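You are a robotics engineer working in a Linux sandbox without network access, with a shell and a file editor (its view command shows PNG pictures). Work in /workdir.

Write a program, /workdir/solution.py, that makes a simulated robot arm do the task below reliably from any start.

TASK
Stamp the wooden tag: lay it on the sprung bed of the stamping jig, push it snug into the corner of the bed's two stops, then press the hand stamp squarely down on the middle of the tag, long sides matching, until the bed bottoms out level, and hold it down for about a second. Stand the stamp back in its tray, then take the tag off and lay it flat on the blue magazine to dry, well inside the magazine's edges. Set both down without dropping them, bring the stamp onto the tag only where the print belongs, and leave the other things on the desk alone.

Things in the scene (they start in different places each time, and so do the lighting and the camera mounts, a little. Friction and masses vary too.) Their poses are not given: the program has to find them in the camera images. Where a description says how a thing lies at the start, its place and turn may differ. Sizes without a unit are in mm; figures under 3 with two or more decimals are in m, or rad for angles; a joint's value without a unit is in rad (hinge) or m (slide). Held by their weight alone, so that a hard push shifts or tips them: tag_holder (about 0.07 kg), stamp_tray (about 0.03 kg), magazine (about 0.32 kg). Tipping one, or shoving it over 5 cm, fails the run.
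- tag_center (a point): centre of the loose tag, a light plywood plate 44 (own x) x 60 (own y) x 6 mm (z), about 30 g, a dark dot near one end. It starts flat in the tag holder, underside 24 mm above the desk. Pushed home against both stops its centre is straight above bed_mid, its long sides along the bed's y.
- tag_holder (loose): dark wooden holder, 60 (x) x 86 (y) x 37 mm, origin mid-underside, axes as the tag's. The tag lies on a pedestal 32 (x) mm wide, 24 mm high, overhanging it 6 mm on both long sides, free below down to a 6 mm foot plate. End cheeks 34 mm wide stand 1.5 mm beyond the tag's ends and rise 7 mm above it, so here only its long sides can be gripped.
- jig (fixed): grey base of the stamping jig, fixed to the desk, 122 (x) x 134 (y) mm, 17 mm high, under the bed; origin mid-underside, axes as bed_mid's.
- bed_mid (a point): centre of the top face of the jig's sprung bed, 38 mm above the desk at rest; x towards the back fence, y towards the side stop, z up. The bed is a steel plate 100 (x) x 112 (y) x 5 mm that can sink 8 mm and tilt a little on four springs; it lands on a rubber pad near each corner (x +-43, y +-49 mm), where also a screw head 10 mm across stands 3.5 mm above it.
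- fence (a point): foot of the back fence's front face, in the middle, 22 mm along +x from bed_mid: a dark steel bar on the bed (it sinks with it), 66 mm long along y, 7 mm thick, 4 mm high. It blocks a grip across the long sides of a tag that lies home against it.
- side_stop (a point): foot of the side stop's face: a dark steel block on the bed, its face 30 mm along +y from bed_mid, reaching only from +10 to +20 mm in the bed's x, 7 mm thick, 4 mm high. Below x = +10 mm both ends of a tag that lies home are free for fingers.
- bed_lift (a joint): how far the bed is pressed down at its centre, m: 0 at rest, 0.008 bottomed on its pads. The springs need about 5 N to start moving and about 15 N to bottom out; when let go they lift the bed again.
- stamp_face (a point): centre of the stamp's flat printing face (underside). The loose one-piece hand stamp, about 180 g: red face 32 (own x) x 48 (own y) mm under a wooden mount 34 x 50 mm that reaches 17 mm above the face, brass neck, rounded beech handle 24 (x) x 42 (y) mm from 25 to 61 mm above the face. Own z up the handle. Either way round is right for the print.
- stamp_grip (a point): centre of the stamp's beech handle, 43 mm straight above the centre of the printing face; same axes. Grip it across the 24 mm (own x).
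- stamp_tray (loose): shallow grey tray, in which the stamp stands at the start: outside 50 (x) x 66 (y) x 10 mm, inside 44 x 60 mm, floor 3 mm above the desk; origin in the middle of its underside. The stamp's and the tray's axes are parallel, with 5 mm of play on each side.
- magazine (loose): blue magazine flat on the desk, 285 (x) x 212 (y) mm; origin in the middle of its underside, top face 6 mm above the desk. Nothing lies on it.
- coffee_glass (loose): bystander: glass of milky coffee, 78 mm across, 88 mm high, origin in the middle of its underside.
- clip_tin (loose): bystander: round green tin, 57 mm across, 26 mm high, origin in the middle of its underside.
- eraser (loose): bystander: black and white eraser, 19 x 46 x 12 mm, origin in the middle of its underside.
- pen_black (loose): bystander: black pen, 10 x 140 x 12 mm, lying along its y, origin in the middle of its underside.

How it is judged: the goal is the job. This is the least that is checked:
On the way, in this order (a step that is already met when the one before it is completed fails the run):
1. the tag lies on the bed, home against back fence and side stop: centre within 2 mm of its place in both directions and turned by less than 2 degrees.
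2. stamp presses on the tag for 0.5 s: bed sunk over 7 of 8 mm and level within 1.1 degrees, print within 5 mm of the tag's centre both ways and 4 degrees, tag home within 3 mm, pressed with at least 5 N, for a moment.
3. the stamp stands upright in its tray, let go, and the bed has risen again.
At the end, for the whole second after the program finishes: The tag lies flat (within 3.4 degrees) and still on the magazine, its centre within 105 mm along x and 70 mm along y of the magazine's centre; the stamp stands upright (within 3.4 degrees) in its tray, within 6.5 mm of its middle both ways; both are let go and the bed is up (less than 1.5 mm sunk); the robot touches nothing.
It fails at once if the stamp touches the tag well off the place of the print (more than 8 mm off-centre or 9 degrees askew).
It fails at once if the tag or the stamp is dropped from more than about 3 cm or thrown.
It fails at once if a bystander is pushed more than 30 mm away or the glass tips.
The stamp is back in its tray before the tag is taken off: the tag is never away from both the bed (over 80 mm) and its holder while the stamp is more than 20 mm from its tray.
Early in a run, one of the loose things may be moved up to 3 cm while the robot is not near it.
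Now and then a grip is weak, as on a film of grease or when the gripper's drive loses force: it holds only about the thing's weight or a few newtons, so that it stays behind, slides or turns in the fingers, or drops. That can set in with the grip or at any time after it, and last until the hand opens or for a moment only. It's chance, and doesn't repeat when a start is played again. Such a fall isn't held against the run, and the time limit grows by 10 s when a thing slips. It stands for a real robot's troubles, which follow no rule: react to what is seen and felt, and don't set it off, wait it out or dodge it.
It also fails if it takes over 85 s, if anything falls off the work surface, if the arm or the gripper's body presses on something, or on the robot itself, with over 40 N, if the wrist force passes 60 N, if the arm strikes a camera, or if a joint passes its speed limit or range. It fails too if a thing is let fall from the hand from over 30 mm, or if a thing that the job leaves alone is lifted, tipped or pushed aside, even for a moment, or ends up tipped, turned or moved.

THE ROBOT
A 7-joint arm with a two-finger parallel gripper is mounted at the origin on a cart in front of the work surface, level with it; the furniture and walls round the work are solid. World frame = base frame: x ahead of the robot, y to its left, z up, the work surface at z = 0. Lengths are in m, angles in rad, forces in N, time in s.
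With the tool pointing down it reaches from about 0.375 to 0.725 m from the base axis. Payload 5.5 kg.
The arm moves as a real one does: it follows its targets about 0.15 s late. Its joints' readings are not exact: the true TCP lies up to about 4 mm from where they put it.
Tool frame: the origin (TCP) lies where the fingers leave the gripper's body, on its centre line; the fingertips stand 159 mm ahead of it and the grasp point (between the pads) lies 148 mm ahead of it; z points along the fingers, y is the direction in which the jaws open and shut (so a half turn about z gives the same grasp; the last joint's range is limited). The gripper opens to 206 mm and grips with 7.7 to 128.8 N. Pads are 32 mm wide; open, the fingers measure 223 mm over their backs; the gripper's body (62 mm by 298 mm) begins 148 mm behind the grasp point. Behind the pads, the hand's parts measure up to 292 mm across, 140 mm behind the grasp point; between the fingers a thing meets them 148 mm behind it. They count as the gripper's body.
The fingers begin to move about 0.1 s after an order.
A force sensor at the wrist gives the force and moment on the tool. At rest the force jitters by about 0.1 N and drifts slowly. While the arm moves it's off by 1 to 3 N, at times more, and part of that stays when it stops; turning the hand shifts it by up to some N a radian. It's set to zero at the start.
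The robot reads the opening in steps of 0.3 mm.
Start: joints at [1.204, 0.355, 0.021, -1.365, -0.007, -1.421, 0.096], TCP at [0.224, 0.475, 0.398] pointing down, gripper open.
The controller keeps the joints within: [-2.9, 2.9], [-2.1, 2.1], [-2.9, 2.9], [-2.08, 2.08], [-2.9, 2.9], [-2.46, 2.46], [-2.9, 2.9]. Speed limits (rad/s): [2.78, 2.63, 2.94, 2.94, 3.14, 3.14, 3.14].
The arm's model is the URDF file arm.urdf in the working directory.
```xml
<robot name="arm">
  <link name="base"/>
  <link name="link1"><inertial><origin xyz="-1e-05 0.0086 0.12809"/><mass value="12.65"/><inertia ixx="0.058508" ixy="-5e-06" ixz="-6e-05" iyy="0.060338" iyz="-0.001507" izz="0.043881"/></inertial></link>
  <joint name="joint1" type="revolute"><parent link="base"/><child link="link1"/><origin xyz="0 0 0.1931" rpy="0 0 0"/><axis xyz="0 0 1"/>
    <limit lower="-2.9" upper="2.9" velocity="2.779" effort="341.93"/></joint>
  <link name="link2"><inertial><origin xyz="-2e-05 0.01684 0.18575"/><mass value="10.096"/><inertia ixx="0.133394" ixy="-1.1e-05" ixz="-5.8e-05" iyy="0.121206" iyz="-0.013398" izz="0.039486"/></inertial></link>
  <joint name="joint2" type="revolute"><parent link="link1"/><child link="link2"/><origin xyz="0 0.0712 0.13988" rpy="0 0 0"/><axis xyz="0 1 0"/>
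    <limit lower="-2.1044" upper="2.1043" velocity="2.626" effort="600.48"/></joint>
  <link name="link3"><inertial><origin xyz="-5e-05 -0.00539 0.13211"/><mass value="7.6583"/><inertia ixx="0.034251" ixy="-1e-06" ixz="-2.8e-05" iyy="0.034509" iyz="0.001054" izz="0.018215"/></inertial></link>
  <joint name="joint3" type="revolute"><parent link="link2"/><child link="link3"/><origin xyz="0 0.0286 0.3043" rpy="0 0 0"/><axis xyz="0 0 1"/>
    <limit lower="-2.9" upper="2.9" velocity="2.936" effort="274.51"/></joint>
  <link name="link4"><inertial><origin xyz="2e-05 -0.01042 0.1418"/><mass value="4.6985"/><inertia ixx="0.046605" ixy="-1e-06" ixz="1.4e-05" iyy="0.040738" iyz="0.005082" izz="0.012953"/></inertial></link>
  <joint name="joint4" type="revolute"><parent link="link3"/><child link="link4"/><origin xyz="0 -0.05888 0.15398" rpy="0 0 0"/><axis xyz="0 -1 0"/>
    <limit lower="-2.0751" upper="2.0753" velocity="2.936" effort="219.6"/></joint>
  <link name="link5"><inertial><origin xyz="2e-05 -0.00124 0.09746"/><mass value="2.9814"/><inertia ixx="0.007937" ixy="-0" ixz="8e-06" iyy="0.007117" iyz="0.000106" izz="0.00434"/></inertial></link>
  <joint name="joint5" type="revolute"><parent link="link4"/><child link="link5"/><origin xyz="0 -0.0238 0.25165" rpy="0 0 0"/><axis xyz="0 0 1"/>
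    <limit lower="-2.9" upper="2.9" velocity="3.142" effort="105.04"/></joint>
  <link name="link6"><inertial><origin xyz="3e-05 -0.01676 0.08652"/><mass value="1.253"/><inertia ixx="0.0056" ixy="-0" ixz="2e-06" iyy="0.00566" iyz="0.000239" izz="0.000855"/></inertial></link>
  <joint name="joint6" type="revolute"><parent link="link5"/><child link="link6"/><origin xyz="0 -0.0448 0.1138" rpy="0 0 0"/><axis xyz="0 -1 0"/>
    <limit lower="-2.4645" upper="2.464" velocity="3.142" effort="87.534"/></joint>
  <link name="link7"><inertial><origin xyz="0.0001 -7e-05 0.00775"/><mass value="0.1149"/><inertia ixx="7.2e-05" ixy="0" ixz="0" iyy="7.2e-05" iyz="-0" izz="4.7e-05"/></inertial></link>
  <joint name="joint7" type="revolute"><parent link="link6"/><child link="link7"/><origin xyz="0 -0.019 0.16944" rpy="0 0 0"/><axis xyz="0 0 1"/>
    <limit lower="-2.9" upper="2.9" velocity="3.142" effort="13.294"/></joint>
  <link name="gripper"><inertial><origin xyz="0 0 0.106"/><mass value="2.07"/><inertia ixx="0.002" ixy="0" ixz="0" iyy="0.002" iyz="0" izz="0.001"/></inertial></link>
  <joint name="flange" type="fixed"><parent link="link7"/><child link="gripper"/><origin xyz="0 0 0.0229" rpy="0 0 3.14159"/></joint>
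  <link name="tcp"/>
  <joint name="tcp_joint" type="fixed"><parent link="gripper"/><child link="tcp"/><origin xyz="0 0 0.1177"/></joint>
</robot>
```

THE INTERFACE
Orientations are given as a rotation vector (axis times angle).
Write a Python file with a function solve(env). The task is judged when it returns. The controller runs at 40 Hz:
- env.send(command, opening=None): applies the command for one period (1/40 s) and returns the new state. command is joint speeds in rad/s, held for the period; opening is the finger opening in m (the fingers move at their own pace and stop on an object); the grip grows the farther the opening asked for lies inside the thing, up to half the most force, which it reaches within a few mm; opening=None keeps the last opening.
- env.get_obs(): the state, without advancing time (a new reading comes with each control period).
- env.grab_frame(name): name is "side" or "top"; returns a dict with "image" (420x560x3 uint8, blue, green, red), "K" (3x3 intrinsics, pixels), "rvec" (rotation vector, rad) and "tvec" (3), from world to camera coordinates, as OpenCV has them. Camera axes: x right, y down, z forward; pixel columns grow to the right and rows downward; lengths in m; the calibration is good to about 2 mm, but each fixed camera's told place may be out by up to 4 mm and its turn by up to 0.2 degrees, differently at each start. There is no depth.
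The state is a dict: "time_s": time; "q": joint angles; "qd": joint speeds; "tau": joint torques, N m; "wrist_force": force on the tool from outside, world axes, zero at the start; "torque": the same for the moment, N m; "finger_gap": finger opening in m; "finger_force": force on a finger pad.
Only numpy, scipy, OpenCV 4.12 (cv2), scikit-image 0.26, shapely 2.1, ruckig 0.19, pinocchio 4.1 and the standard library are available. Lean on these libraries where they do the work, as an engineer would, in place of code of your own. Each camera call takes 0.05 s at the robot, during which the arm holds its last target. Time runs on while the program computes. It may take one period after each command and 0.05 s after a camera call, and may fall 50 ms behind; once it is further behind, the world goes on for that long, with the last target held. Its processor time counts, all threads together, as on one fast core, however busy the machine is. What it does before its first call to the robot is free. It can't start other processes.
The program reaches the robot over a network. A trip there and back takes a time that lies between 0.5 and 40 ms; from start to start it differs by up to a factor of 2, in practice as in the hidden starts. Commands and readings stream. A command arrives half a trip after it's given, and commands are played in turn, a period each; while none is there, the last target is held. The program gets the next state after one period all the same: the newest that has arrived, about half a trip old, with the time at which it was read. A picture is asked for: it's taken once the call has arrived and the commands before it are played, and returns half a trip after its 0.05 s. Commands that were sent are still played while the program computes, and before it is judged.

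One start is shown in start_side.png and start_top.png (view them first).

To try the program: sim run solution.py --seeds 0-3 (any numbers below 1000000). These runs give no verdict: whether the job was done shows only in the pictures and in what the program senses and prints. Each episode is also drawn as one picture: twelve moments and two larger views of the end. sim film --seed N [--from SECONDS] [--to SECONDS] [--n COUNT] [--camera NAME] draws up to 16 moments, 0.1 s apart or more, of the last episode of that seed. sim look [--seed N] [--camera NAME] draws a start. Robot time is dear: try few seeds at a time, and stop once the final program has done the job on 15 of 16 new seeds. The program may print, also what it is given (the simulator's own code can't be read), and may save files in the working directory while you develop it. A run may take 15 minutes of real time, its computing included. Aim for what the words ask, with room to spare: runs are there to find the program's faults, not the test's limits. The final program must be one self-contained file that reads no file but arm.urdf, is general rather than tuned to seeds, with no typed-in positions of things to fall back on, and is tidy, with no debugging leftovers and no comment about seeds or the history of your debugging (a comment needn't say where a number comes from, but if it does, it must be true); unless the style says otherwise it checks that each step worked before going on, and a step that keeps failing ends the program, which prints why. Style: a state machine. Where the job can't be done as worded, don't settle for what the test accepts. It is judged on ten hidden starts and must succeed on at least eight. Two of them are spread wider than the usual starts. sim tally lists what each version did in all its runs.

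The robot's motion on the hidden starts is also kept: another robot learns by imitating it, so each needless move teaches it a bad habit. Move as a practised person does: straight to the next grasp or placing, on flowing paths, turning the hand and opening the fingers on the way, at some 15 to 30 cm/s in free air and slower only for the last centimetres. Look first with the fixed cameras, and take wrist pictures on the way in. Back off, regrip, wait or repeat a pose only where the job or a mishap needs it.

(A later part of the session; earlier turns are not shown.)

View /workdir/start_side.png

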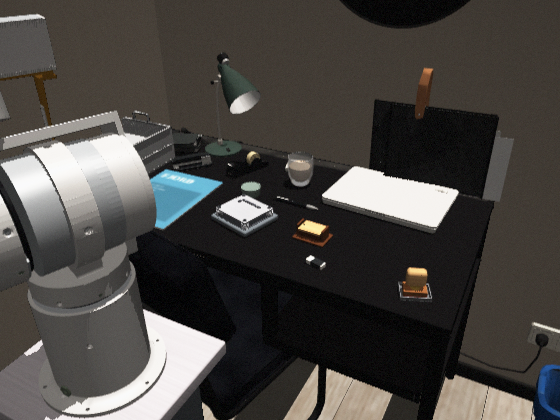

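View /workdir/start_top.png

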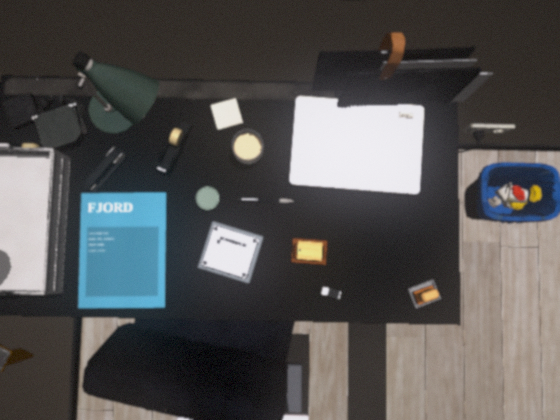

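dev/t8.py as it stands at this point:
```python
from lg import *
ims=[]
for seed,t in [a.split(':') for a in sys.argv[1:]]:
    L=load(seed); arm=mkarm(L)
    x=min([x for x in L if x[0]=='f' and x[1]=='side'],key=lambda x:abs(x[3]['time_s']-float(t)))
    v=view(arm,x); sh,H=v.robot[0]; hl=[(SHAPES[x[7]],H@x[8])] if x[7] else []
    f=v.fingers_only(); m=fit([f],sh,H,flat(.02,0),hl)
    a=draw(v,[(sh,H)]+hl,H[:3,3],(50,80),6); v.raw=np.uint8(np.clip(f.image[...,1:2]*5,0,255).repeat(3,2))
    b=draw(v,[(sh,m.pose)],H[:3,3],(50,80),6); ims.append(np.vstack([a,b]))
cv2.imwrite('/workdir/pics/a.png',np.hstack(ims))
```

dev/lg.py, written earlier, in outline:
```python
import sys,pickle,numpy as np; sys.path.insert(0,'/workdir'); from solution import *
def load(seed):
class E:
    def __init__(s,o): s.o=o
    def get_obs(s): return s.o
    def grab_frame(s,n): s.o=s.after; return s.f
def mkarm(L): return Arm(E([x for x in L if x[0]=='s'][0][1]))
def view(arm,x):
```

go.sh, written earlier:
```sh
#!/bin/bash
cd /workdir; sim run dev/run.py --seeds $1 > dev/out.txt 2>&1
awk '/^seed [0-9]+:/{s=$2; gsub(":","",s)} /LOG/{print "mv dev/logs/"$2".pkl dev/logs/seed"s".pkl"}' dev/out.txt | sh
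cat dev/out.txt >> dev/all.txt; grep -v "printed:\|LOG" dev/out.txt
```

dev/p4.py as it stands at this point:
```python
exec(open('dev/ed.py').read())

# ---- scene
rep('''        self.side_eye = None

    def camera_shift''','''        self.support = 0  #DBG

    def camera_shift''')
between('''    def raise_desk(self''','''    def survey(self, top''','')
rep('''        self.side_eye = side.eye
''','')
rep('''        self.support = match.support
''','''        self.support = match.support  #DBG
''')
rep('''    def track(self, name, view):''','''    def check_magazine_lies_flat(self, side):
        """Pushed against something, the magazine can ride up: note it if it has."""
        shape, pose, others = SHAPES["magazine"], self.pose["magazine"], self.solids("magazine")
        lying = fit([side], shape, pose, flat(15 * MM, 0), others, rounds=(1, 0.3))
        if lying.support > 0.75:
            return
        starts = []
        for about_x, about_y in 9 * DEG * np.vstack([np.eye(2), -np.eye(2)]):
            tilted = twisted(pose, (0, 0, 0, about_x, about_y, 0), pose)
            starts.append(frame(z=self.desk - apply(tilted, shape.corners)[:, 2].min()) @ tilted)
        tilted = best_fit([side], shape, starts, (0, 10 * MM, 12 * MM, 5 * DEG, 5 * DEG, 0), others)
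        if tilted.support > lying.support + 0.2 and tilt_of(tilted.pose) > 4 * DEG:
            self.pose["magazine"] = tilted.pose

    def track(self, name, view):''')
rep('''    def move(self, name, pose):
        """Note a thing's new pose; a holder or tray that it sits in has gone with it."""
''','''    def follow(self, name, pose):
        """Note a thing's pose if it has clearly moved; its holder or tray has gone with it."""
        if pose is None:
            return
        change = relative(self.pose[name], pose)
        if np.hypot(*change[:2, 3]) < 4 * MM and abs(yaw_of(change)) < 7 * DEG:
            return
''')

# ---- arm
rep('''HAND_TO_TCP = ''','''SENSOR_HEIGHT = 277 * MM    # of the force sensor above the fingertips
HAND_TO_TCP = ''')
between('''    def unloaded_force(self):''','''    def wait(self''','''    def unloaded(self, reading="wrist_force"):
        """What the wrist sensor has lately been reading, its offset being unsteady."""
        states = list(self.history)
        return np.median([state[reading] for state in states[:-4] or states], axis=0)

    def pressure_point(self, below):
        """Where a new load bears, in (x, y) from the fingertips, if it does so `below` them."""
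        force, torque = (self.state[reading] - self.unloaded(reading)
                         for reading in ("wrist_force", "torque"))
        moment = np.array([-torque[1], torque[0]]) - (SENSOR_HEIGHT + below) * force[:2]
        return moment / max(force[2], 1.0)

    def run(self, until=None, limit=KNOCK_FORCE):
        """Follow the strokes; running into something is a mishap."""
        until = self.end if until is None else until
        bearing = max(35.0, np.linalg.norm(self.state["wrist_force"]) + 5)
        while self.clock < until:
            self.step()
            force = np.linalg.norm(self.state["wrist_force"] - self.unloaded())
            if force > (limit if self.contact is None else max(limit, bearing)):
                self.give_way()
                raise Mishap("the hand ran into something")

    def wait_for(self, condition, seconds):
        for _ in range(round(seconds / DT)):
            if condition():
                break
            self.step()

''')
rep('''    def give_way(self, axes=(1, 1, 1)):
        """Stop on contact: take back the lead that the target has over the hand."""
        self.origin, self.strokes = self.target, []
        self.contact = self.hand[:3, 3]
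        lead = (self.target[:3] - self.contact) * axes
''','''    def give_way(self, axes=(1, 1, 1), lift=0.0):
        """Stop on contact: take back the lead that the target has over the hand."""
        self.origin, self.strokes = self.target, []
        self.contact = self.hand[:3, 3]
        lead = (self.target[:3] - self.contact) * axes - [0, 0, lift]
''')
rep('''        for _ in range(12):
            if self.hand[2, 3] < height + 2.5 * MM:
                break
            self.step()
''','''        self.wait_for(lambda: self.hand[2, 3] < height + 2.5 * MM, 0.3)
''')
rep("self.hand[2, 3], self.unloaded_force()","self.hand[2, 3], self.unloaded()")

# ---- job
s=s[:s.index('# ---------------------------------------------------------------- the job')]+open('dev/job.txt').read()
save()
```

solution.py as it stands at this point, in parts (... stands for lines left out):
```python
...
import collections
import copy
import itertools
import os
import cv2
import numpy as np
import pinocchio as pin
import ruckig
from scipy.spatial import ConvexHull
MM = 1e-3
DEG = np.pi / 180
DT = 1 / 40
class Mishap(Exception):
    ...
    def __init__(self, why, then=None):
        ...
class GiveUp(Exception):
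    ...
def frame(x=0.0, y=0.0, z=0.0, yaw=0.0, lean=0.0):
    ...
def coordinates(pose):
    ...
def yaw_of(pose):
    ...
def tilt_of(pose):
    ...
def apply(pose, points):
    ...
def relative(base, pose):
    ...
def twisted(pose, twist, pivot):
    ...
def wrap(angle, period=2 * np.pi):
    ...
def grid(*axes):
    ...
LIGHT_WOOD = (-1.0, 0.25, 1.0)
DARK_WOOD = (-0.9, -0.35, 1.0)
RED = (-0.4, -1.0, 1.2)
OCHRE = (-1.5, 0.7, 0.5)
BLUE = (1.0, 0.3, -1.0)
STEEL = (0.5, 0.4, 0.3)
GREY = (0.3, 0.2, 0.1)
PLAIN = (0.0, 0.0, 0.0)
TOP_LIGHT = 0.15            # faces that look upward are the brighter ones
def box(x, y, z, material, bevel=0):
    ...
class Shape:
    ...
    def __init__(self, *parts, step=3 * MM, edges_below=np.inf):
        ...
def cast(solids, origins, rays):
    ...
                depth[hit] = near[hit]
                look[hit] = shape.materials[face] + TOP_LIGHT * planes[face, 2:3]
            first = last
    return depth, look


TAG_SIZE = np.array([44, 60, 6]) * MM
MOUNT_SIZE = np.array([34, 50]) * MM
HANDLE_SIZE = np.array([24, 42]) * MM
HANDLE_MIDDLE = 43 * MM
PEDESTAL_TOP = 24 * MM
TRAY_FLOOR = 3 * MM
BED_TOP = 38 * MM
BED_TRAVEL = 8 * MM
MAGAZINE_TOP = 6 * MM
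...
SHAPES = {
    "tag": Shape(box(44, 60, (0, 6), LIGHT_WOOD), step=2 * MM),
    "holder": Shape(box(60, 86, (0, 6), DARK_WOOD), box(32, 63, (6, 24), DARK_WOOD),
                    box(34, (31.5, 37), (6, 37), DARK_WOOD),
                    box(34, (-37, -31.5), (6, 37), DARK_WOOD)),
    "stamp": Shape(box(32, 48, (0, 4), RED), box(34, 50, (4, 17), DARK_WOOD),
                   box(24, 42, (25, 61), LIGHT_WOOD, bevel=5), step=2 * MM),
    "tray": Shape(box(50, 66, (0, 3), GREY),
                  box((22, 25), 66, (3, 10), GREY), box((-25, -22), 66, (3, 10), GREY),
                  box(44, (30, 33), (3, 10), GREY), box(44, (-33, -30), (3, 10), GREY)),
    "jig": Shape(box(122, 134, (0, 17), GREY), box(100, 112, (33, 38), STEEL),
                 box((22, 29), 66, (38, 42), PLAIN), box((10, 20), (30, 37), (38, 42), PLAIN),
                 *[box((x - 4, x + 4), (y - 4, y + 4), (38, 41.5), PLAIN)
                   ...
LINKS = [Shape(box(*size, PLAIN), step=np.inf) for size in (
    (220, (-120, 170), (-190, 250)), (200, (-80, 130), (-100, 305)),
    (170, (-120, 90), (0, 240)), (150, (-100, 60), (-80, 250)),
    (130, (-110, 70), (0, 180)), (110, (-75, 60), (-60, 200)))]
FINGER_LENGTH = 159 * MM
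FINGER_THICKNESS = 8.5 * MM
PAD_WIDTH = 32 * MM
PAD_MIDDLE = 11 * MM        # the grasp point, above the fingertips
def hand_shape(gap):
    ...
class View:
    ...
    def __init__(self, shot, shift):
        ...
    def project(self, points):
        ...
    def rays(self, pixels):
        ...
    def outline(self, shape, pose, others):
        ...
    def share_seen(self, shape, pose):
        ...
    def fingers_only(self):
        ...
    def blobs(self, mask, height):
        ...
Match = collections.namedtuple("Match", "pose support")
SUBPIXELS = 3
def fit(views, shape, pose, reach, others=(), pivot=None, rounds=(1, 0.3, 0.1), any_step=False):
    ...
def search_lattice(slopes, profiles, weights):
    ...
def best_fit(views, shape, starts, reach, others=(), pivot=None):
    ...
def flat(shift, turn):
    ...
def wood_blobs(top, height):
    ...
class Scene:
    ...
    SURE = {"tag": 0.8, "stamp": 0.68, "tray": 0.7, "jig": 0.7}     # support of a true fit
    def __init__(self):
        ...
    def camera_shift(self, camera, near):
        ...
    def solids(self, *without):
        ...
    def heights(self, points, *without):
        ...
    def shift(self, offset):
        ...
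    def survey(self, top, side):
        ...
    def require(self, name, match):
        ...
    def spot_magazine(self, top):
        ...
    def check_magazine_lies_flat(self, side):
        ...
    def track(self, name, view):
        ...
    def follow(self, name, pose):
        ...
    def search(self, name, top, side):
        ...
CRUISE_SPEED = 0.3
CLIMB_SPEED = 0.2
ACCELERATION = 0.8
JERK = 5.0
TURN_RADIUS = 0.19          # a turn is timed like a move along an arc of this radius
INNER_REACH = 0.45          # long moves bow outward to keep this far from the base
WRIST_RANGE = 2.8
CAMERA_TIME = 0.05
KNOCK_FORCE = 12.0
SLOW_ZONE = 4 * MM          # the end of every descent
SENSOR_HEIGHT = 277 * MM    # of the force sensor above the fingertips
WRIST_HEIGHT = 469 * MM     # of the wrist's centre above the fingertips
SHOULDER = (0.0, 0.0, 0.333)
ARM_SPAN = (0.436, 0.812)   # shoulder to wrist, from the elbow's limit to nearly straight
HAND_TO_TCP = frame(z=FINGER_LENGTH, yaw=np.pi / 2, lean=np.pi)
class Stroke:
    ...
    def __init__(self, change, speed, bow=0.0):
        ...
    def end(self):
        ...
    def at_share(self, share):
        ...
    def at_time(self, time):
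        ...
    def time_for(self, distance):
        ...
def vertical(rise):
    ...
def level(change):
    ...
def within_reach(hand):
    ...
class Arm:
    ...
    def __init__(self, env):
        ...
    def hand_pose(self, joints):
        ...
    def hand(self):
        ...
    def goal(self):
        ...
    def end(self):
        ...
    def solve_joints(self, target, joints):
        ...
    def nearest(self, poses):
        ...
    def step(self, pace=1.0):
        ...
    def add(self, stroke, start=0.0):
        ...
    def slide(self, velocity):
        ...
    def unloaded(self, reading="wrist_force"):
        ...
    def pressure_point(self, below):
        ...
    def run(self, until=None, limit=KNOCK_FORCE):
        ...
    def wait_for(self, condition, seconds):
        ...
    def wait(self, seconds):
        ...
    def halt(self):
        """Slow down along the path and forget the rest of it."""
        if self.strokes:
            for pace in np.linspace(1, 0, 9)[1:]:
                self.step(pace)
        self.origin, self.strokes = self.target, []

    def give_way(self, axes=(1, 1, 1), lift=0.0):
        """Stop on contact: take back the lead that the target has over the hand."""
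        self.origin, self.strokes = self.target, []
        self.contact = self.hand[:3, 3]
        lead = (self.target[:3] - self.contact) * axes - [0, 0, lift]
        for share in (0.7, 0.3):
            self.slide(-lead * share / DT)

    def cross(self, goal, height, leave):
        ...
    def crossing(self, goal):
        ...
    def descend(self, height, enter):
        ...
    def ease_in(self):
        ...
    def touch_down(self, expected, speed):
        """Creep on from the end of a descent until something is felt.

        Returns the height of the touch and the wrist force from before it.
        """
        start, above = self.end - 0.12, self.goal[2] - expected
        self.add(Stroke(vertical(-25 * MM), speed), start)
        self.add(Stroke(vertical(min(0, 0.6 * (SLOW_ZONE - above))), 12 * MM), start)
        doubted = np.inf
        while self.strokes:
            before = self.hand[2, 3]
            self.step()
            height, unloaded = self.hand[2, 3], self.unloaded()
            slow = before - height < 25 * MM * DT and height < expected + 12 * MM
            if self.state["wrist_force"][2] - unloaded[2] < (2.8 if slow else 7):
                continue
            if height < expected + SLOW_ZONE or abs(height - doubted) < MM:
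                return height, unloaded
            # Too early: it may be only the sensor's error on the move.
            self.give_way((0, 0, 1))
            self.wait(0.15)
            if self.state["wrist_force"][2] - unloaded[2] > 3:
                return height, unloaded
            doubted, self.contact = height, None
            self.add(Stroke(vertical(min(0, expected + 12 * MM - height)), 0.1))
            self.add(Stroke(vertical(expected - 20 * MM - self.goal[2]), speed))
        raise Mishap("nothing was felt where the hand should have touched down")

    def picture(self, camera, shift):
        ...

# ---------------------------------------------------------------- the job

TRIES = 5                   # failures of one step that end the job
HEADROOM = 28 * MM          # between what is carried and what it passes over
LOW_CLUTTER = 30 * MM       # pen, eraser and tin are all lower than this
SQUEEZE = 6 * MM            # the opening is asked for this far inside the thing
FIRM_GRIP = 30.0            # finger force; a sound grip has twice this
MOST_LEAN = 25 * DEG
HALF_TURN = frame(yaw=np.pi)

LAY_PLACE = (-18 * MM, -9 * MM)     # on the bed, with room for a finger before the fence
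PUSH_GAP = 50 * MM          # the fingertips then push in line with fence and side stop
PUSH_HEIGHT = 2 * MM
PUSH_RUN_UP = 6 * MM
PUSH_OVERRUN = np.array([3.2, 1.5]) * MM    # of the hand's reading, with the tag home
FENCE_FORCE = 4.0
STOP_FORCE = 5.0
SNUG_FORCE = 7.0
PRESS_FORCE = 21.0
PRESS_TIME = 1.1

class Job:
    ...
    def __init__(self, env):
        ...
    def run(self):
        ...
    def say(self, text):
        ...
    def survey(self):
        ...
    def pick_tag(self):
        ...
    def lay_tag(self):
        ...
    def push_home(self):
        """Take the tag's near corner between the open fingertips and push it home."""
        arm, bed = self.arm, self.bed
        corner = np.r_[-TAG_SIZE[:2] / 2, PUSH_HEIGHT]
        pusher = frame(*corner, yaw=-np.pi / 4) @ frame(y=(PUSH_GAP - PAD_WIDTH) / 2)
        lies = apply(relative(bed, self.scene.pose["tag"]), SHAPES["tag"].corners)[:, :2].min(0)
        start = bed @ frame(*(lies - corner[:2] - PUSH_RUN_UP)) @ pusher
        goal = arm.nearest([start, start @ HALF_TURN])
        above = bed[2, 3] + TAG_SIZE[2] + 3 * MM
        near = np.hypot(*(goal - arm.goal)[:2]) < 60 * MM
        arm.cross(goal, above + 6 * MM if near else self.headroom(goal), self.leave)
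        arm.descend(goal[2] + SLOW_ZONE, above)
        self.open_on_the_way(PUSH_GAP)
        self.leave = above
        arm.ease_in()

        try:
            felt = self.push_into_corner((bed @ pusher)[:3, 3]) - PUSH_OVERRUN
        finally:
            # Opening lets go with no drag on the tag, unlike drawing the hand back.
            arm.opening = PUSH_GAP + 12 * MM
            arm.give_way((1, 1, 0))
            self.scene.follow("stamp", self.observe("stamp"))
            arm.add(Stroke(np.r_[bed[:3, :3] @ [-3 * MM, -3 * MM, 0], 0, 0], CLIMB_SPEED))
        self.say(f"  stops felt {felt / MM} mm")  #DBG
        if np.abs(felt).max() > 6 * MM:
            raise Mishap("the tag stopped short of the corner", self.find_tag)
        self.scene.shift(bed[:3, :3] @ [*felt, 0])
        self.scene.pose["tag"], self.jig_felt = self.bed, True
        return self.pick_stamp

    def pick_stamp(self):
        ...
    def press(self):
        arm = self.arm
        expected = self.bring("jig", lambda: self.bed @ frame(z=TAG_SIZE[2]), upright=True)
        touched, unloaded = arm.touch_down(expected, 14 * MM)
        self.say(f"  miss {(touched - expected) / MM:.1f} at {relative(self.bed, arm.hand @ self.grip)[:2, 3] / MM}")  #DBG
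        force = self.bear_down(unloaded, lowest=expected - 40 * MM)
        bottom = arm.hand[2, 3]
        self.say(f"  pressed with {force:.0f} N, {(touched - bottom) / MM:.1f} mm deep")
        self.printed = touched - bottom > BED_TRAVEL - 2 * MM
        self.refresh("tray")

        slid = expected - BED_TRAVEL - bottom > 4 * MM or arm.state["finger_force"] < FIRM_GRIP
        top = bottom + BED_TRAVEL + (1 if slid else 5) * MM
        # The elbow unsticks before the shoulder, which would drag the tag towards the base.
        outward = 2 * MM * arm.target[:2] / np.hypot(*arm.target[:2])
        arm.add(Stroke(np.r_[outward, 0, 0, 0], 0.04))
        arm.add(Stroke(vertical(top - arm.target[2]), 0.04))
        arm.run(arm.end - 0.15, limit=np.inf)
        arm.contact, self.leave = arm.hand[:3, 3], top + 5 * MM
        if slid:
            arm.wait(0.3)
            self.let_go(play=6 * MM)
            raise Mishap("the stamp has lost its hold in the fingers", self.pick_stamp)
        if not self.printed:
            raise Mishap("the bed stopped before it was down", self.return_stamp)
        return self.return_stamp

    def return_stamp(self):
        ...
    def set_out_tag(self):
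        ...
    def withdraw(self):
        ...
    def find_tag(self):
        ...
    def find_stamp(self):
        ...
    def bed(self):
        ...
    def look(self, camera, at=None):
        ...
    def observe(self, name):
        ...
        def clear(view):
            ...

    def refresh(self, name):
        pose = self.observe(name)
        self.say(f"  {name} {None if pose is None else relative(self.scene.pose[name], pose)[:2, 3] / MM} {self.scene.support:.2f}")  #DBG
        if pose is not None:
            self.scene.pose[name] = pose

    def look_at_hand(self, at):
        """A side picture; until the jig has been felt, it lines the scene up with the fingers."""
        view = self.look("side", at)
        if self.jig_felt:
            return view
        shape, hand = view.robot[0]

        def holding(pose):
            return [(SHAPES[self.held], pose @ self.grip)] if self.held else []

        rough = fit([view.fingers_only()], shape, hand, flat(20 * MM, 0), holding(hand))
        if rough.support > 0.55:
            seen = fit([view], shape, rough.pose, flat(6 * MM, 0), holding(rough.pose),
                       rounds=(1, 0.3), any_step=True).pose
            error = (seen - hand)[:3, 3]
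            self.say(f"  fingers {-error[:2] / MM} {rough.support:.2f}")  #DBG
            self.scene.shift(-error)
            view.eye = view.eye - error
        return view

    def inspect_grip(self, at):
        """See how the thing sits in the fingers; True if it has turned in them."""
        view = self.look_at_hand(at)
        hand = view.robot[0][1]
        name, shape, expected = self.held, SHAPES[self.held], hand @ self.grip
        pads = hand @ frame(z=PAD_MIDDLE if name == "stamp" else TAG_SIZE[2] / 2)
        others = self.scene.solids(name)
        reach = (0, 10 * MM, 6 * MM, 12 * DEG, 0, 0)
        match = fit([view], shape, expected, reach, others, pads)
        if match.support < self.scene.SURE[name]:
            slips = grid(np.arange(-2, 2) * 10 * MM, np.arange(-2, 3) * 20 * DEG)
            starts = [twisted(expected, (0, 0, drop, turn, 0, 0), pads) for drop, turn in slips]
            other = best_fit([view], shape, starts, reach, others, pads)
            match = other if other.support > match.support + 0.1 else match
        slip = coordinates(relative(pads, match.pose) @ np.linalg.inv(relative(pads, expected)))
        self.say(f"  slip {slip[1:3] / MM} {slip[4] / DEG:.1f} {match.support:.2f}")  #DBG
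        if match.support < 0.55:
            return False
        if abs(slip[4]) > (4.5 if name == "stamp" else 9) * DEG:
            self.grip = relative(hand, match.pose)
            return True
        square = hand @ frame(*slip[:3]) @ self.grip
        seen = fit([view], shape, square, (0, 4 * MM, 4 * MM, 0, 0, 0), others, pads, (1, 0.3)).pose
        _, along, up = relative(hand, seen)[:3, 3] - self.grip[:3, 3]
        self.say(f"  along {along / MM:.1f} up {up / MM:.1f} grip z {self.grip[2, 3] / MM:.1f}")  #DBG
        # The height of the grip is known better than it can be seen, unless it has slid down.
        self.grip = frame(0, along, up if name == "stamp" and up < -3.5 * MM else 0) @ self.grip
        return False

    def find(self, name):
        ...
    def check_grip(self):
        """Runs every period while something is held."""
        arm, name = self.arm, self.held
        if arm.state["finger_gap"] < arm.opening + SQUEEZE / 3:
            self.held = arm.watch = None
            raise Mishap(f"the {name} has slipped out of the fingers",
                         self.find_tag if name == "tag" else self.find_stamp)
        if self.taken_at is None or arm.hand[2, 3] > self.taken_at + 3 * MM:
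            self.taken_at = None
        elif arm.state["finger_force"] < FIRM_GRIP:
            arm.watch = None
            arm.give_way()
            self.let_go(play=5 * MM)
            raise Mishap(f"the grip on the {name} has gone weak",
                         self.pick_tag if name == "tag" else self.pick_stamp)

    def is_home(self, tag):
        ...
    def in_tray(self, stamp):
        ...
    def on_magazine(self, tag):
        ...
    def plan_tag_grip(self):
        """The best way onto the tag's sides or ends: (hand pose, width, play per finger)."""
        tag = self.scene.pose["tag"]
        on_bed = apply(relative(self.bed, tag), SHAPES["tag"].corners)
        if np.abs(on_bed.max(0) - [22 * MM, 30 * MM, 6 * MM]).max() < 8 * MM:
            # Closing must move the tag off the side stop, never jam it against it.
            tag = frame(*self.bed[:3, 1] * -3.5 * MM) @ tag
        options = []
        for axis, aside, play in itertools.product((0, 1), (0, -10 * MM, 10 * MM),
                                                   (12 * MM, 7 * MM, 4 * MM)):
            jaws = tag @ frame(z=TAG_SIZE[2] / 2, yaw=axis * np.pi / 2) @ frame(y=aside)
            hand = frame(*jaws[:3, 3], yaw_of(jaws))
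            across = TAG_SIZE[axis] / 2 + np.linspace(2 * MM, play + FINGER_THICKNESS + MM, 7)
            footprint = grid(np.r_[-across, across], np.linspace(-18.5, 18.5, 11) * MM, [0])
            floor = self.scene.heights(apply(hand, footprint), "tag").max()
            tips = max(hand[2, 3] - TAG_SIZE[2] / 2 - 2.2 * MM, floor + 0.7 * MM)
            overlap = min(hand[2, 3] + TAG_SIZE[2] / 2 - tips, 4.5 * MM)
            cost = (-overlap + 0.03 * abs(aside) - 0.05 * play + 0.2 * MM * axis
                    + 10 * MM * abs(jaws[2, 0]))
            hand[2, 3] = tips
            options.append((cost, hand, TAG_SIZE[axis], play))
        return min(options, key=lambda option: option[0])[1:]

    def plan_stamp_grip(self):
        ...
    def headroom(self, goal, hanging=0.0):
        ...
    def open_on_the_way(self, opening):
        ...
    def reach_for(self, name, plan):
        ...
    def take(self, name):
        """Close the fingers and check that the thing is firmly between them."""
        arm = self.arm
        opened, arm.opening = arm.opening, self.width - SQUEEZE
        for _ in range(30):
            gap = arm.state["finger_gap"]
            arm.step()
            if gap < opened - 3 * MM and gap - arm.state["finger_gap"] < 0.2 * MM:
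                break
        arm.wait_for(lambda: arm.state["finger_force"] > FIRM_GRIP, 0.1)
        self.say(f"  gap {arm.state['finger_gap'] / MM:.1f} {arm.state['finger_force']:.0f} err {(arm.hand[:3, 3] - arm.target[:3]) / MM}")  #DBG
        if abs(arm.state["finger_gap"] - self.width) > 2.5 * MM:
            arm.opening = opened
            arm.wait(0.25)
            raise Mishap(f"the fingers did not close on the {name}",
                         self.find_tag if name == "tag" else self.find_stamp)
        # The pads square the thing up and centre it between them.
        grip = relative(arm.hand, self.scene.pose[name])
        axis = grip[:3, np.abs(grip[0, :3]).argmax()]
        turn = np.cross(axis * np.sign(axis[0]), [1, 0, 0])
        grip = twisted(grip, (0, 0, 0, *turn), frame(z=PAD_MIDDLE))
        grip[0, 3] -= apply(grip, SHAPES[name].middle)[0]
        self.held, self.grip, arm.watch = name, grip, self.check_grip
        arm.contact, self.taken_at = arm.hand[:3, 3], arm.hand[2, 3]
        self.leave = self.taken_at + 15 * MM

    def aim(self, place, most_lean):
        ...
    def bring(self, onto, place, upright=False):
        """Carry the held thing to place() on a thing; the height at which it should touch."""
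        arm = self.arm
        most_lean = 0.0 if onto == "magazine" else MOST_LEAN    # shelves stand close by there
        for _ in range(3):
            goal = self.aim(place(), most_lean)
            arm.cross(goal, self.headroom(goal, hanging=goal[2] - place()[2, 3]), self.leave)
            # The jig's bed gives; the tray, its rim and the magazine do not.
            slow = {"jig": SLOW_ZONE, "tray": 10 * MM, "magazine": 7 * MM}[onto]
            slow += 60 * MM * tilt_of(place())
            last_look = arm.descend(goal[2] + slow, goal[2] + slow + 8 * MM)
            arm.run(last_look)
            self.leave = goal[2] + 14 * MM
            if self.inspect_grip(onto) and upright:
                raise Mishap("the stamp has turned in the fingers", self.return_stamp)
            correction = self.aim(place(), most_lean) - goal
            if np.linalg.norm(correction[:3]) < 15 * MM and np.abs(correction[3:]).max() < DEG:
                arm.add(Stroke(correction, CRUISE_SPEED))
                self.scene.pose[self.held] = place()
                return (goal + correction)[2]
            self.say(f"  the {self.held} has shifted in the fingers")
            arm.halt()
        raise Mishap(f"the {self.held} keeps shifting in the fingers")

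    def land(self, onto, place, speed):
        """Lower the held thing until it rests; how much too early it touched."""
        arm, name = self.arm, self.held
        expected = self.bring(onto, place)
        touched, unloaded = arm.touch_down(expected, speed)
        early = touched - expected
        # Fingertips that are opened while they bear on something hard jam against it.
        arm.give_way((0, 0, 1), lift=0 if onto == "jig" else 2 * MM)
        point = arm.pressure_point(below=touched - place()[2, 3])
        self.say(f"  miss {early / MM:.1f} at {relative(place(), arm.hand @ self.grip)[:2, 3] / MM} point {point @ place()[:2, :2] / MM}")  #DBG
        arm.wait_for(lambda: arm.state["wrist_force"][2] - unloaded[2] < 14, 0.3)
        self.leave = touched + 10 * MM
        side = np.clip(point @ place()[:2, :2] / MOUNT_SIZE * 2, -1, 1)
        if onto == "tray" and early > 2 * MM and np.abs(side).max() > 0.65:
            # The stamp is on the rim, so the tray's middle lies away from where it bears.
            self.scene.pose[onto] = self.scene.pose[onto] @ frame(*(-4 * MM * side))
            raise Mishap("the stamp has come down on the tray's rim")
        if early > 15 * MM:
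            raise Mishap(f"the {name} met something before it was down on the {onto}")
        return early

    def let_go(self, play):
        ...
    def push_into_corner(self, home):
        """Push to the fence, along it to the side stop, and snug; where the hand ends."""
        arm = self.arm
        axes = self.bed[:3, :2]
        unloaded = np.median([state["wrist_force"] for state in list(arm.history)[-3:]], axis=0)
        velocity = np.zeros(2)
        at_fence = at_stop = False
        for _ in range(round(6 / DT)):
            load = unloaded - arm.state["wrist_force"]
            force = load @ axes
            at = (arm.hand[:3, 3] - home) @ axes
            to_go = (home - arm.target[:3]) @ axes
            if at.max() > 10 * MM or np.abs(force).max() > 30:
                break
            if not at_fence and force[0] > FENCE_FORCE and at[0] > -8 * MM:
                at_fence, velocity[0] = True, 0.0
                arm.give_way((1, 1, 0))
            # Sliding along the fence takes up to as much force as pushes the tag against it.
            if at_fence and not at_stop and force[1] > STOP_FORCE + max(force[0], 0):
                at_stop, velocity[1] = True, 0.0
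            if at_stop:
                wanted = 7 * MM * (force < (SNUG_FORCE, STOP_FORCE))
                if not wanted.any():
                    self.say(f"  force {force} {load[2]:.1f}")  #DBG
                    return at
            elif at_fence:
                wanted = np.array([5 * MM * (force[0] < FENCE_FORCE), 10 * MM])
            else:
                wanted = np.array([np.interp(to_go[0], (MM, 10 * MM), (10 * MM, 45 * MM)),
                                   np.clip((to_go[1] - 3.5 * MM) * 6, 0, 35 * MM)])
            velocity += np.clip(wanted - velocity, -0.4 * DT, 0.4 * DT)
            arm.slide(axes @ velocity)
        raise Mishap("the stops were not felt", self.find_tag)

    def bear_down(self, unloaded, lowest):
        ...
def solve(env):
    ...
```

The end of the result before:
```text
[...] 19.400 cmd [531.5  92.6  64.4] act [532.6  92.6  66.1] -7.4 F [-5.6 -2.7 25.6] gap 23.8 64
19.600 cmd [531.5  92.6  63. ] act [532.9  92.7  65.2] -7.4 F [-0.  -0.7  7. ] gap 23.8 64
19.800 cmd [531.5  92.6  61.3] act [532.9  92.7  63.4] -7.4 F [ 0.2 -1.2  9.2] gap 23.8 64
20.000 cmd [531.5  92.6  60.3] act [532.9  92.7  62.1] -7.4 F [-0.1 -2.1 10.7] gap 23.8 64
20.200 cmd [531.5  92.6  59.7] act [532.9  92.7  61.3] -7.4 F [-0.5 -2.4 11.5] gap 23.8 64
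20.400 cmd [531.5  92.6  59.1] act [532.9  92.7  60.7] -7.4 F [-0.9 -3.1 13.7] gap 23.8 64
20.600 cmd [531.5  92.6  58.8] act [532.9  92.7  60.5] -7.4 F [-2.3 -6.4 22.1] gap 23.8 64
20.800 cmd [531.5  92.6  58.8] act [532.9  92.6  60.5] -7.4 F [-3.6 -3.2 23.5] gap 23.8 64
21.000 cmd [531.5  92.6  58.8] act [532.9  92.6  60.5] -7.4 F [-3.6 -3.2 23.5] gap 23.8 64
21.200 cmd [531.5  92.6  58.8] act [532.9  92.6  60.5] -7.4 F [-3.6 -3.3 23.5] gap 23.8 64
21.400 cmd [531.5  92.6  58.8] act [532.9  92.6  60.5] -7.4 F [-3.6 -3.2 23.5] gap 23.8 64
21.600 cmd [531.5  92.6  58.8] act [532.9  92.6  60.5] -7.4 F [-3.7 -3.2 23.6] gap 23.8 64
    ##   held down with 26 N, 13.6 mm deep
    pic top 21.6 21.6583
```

```bash
cd /workdir/dev; python3 t8.py 112:3.7 112:6.6 11:3.4 11:5.6 113:3.2 6:3.5; python3 - <<'E'
from lg import *
L=load(112)
for x in L[:2]: print(x[1],View(x[2],np.zeros(3)).eye) if x[0]=='f' else 0
for seed in (112,11,113,6,7,8,9,10,12,107):
    L=load(seed); arm=mkarm(L); print(seed,end=' ')
    for i,x in enumerate(L):
        if x[0]=='f' and x[1]=='side' and x[5] and x[3]['time_s']<7:
            a=arm.hand_pose(x[4]['q']);b=arm.hand_pose(x[3]['q']); print((b-a)[:3,3]*1e3/(x[3]['time_s']-x[4]['time_s']),'%.3f'%(x[3]['time_s']-x[4]['time_s']),end=' ')
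    print()
E
```

View /workdir/pics/a.png

```text
top [ 0.5 -0.1  1.4]
112 [ -62.2 -211.2 -163.4] 0.050 [ 15.6 237.5 -60.5] 0.050 
11 [  85.2 -224.6  -77.9] 0.050 [-51.9 259.9   0.5] 0.050 
113 [  -6.4 -259.9  -78.2] 0.050 [-40.5 246.   -1.2] 0.050 
6 [  52.6 -240.2  -71.9] 0.050 [-98.8 252.    2.2] 0.050 
7 [ 105.4 -209.1  -85.8] 0.050 [-229.3  124.8    0.4] 0.050 
8 [  46.1 -246.   -87.8] 0.050 [ -9.2 268.1  -1. ] 0.050 
9 [  59.4 -239.7  -88.3] 0.050 [-32.5 268.2   0.5] 0.050 
10 [ -24.8 -206.2 -156.5] 0.050 [  2.5 232.3 -54. ] 0.050 
12 [ -65.1 -218.4 -164.4] 0.050 [ 38.3 223.1 -75.7] 0.050 
107 [  -7.9 -273.6  -65.8] 0.050 [122.9 236.2  -1.8] 0.050 [ 1.2  0.2 -7.6] 0.058 [ 24.3  -4.6 117.6] 0.050
```

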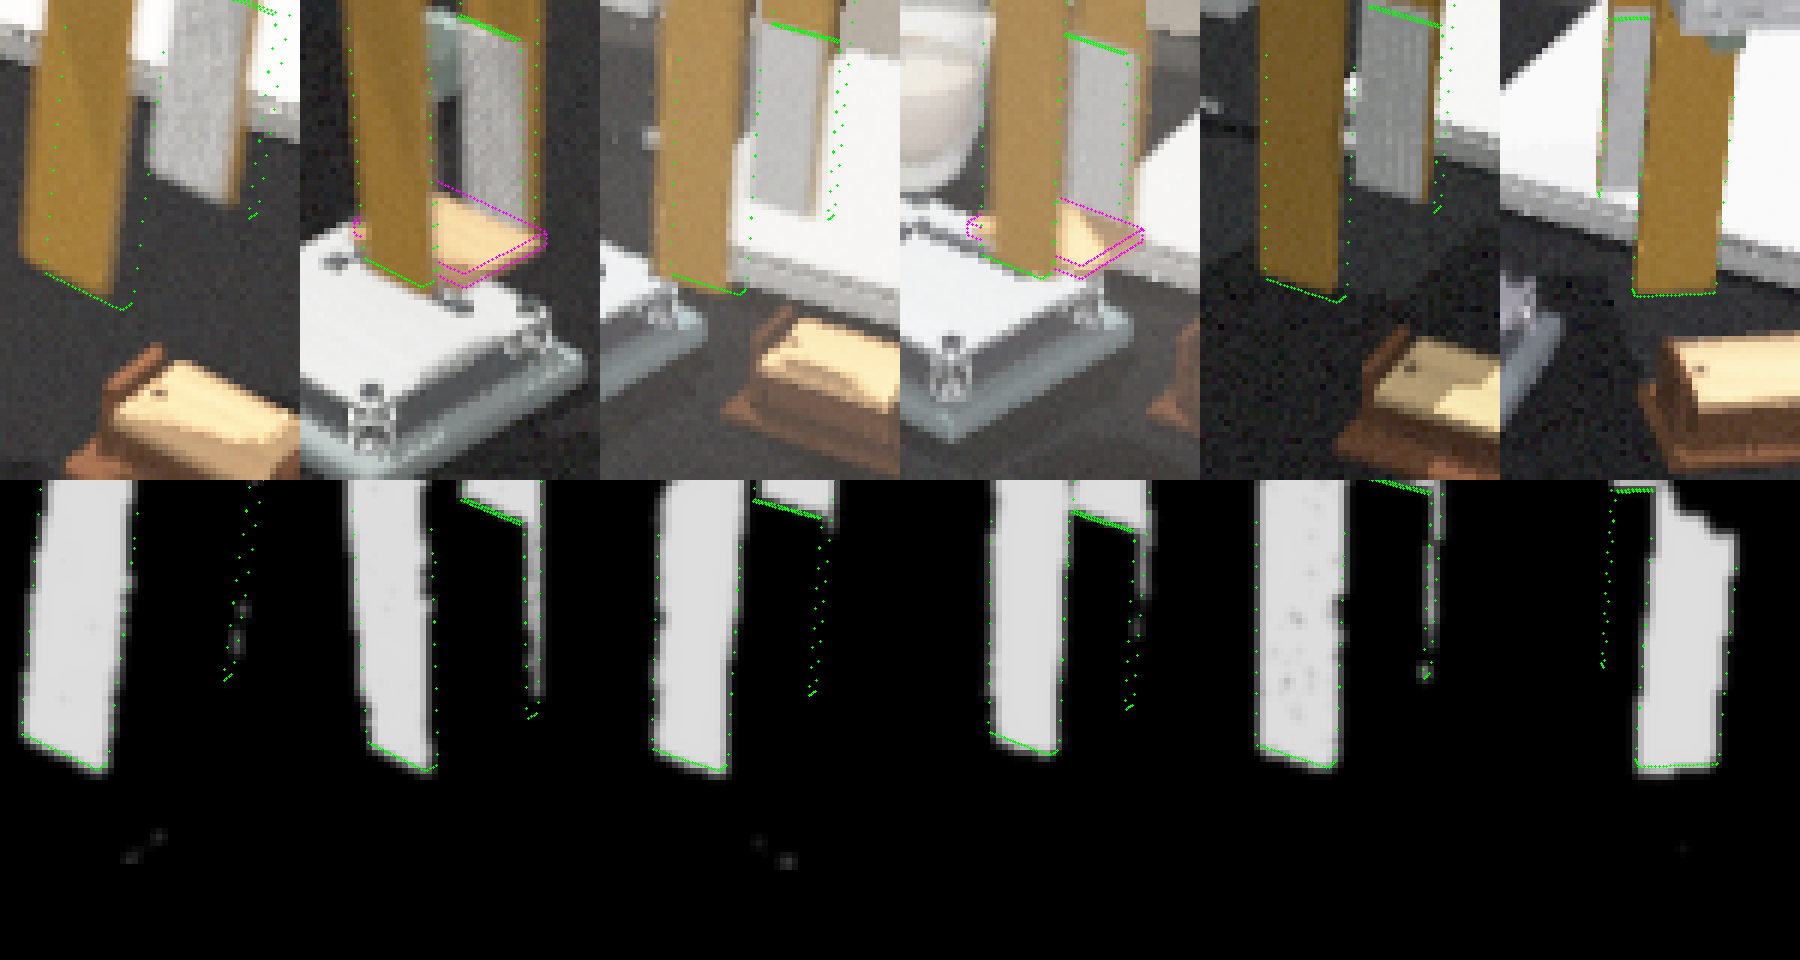

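```bash
cd /workdir; cat > dev/p8.py <<'E'
exec(open('dev/ed.py').read())
between('''    def look_at_hand(self, at):''','''    def inspect_grip''','''    def look_at_hand(self, at):
        """A side picture in which the hand's model lies on the fingers.

        Until the jig has been felt, this lines the whole scene up with the hand.
        """
        view = self.look("side", at)
        shape, hand = view.robot[0]
        # How far away the fingers are shows only at their tips, which the stamp obscures.
        reach = np.array([not self.jig_felt, 1, 0, 0, 0, 0]) * MM

        def holding(pose):
            return [(SHAPES[self.held], pose @ self.grip)] if self.held else []

        rough = fit([view.fingers_only()], shape, hand, 16 * reach, holding(hand))
        if rough.support < 0.5:
            return view
        seen = fit([view], shape, rough.pose, 6 * reach, holding(rough.pose),
                   rounds=(1, 0.3), any_step=True).pose
        self.say(f"  fingers {(hand - seen)[:2, 3] / MM} {rough.support:.2f}")  #DBG
        if self.jig_felt:
            view.robot[0] = shape, seen
        else:
            self.scene.shift((hand - seen)[:3, 3])
            view.eye = view.eye + (hand - seen)[:3, 3]
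        return view

''')
rep("np.array([3.2, 1.5]) * MM","np.array([3.6, 2.0]) * MM")
rep("if np.abs(felt).max() > 6 * MM:","if np.abs(felt).max() > 8 * MM:")
rep("if at.max() > 10 * MM or","if at.max() > 12 * MM or")
rep("(12 * MM, 7 * MM, 4 * MM)):","(14 * MM, 7 * MM, 4 * MM)):")
rep('''        start, above = self.end - 0.12, self.goal[2] - expected
        self.add(Stroke(vertical(-25 * MM), speed), start)
        self.add(Stroke(vertical(min(0, 0.6 * (SLOW_ZONE - above))), 12 * MM), start)
''','''        self.add(Stroke(vertical(expected - 20 * MM - self.goal[2]), speed), self.end - 0.12)
''')
rep('''"magazine": 7 * MM}''','''"magazine": 6 * MM}''')
rep('''        slid = expected - BED_TRAVEL - bottom > 4 * MM or arm.state["finger_force"] < FIRM_GRIP
''','''        grip_height = bottom + BED_TRAVEL - self.bed[2, 3] - TAG_SIZE[2] + PAD_MIDDLE
        slid = abs(grip_height - HANDLE_MIDDLE) > 4 * MM or arm.state["finger_force"] < FIRM_GRIP
''')
rep('''        if arm.state["finger_gap"] < arm.opening + SQUEEZE / 3:''','''        if arm.state["finger_gap"] < self.width - 0.6 * SQUEEZE:''')
rep('''FIRM_GRIP = ''','''LIGHT_SQUEEZE = 0.7 * MM    # a thing that meets something hard then slides in the fingers
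FIRM_GRIP = ''')
rep('''MOUNT_SIZE = np.array([34, 50]) * MM
''','''MOUNT_SIZE = np.array([34, 50, 17]) * MM
''')
between('''        touched, unloaded = arm.touch_down(expected, speed)''','''        if onto == "tray" and early''','''        if onto != "jig":
            arm.opening = self.width - LIGHT_SQUEEZE
        touched, unloaded = arm.touch_down(expected, speed)
        early, hanging = touched - expected, touched - place()[2, 3]
        arm.give_way((0, 0, 1))
        side = np.clip(arm.pressure_point(hanging) @ place()[:2, :2] * 2 / MOUNT_SIZE[:2], -1, 1)
        self.say(f"  miss {early / MM:.1f} at {relative(place(), arm.hand @ self.grip)[:2, 3] / MM} side {side} F {arm.state['wrist_force'][2]:.0f} grip {arm.state['finger_force']:.0f}")  #DBG
        if onto != "jig" and hanging < (MOUNT_SIZE[2] if name == "stamp" else 0) + 0.8 * MM:
            # Fingertips that are opened while they bear on something hard jam against it.
            arm.add(Stroke(vertical(5 * MM), CLIMB_SPEED))
            arm.wait_for(lambda: arm.state["wrist_force"][2] - unloaded[2] < 10, 0.5)
        self.leave = touched + 10 * MM
''')
rep('''    def give_way(self, axes=(1, 1, 1), lift=0.0):''','''    def give_way(self, axes=(1, 1, 1)):''')
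rep(" * axes - [0, 0, lift]"," * axes")
rep('''        arm = self.arm
        most_lean = 0.0''','''        arm = self.arm
        arm.opening = self.width - SQUEEZE
        most_lean = 0.0''')
save()
E
python3 dev/p8.py
cat >> dev/inject.py <<'E'
def _rim(S,j,np):
    import os
    if not os.path.exists('/workdir/dev/rim.txt'): return
    d=np.loadtxt('/workdir/dev/rim.txt')*1e-3; f=j.refresh; done=[]
    def g(name):
        f(name)
        if name=='tray' and not done: done.append(1); j.scene.pose['tray']=j.scene.pose['tray']@S.frame(*d)
    j.refresh=g
_rim(S,j,np)
E
printf "" > dev/scenario.txt; echo "7 0" > dev/rim.txt; dev/go.sh 112;  echo "0 -8" > dev/rim.txt; dev/go.sh 102; rm dev/rim.txt
```

```text
seed 112: ran (31.08 s, 0.29 s of it while the program computed)
  peaks (forces smoothed over 0.04 s; joint_speed as a share of its limit): {'wrist_N': 28.25, 'joint_speed': 0.63}
      0.0 s  survey
      0.1 s  pick_tag
      3.7 s    fingers [ -8.9 -10.4] 0.62
      3.7 s    seen [-0.2 -0.4] -0.5 1.00
      4.7 s    gap 43.5 64 err [ 0.9 -0.1  0.6]
      4.7 s  lay_tag
      6.6 s    fingers [4.4 3.7] 0.87
      6.6 s    slip [ 3.7 -1.7] -1.7 0.99
      6.6 s    along 5.5 up -1.9 grip z 1.6
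      7.6 s    miss -0.5 at [1. 0.] side [ 1. -0.] F 6 grip 67
      7.7 s  push_home
     12.1 s    force [ 7.4 16.6] -5.4
     12.3 s    stops felt [1.8 1.7] mm
     12.3 s  pick_stamp
     13.8 s    fingers [ 1.2 -2.6] 0.66
     13.8 s    seen [-0.4  0.1] 0.6 0.90
     14.8 s    tag off [-0.2 -0.3] -0.5 1.00
     15.1 s    gap 23.8 64 err [ 0.7 -0.5  0.7]
     15.1 s  press
     16.3 s    fingers [-0.2  0.4] 0.76
     16.3 s    slip [-2.8 -0.3] 0.4 0.85
     16.3 s    along -2.6 up -0.3 grip z -32.7
     17.2 s    miss -0.3 at [ 1.3 -0.4]
     19.3 s    pressed with 29 N, 7.9 mm deep
     19.4 s    tray [-0.5 -0.7] 0.97
     19.8 s  return_stamp
     21.0 s    fingers [ 1.8 -3.9] 0.64
     21.0 s    slip [1.4 1.5] -0.5 0.92
     21.0 s    along 1.4 up 1.7 grip z -32.7
     22.2 s    miss 6.8 at [ 0.8 -0.3] side [0.2 0. ] F 23 grip 26
     22.4 s  pick_tag
     24.4 s    fingers [ 0.8 -1.3] 0.78
     24.4 s    seen [-0.5 -0.5] -0.1 0.99
     25.1 s    stamp off [-2.9  0.4] 0.75
     25.6 s    gap 59.0 64 err [0.9 0.  0.5]
     25.6 s  set_out_tag
     27.3 s    fingers [ 1.9 -2. ] 0.85
     27.3 s    slip [ 1.5 -1.7] 3.1 0.97
     27.3 s    along 1.5 up -0.6 grip z -1.2
     28.7 s    miss 0.4 at [-0.7  0.4] side [0.1 0.7] F 10 grip 18
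     28.8 s  withdraw
     29.8 s    tag on magazine [23.3 -3.4] 1.00
     29.8 s  done
seed 112 drawn, picture: /workdir/pics/film_80_112.png
1 run
seed 102: ran (33.24 s, 0.33 s of it while the program computed)
  peaks (forces smoothed over 0.04 s; joint_speed as a share of its limit): {'wrist_N': 28.43, 'joint_speed': 0.51}
      0.0 s  survey
      0.1 s  pick_tag
      2.9 s    fingers [-4.5 -5.5] 0.80
      2.9 s    seen [-0.6 -0.1] 0.4 0.94
      3.9 s    gap 43.5 64 err [1.2 0.  0.9]
      3.9 s  lay_tag
      5.2 s    fingers [-2.4 -3.4] 0.68
      5.2 s    slip [ 0.4 -1.3] -1.4 0.86
      5.2 s    along 0.6 up -1.8 grip z 1.3
      6.2 s    miss -0.2 at [ 0.7 -0.5] side [1.  0.4] F 6 grip 68
      6.3 s  push_home
     10.7 s    force [ 7.3 12.8] -2.5
     10.8 s    stops felt [1.9 1.2] mm
     10.8 s  pick_stamp
     12.5 s    fingers [-0.8  1.9] 0.95
     12.5 s    seen [-1.1  0.3] 1.3 0.71
     13.5 s    tag off [ 0.5 -0.2] -0.0 0.97
     13.8 s    gap 23.8 64 err [ 0.2 -1.3  0.8]
     13.8 s  press
     15.5 s    fingers [ 0.5 -0.8] 0.64
     15.5 s    slip [1.5 0.9] 0.7 0.68
     15.5 s    along 1.8 up 1.0 grip z -32.8
     16.6 s    miss 0.0 at [1.3 0.1]
     18.7 s    pressed with 22 N, 8.0 mm deep
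     18.7 s    tray [-1.   0.1] 0.91
     19.1 s  return_stamp
     20.9 s    fingers [-0.6  1.6] 0.68
     20.9 s    slip [ 0.6 -1. ] 0.5 0.80
     20.9 s    along 0.6 up -1.2 grip z -32.8
     22.1 s    miss 6.8 at [ 0.2 -1.1] side [ 0.2 -1. ] F 20 grip 26
     22.1 s    the stamp has come down on the tray's rim
     22.1 s  return_stamp
     22.6 s    fingers [-0.4  1. ] 0.64
     22.6 s    slip [-1.  -0.2] 0.7 0.83
     22.6 s    along -1.0 up -0.0 grip z -32.8
     24.6 s    miss -0.0 at [ 0.7 -0. ] side [0.1 0.1] F 28 grip 26
     24.8 s  pick_tag
     26.7 s    fingers [ 0.  -0.1] 0.95
     26.7 s    seen [-0.7  0.4] -0.2 1.00
     27.5 s    stamp off [ 0.8 -1.5] 0.80
     27.8 s    gap 59.0 64 err [0.7 0.8 0.7]
     27.8 s  set_out_tag
     29.5 s    fingers [ 0.1 -0.1] 0.91
     29.5 s    slip [ 0.5 -1.8] -2.4 0.98
     29.5 s    along 1.3 up -2.6 grip z -1.4
     30.8 s    miss 0.2 at [-0.6  0.5] side [-0.2 -0.4] F 21 grip 18
     31.0 s  withdraw
     31.9 s    tag on magazine [25.4 -3.4] 1.00
     31.9 s  done
seed 102 drawn, picture: /workdir/pics/film_81_102.png
1 run
```

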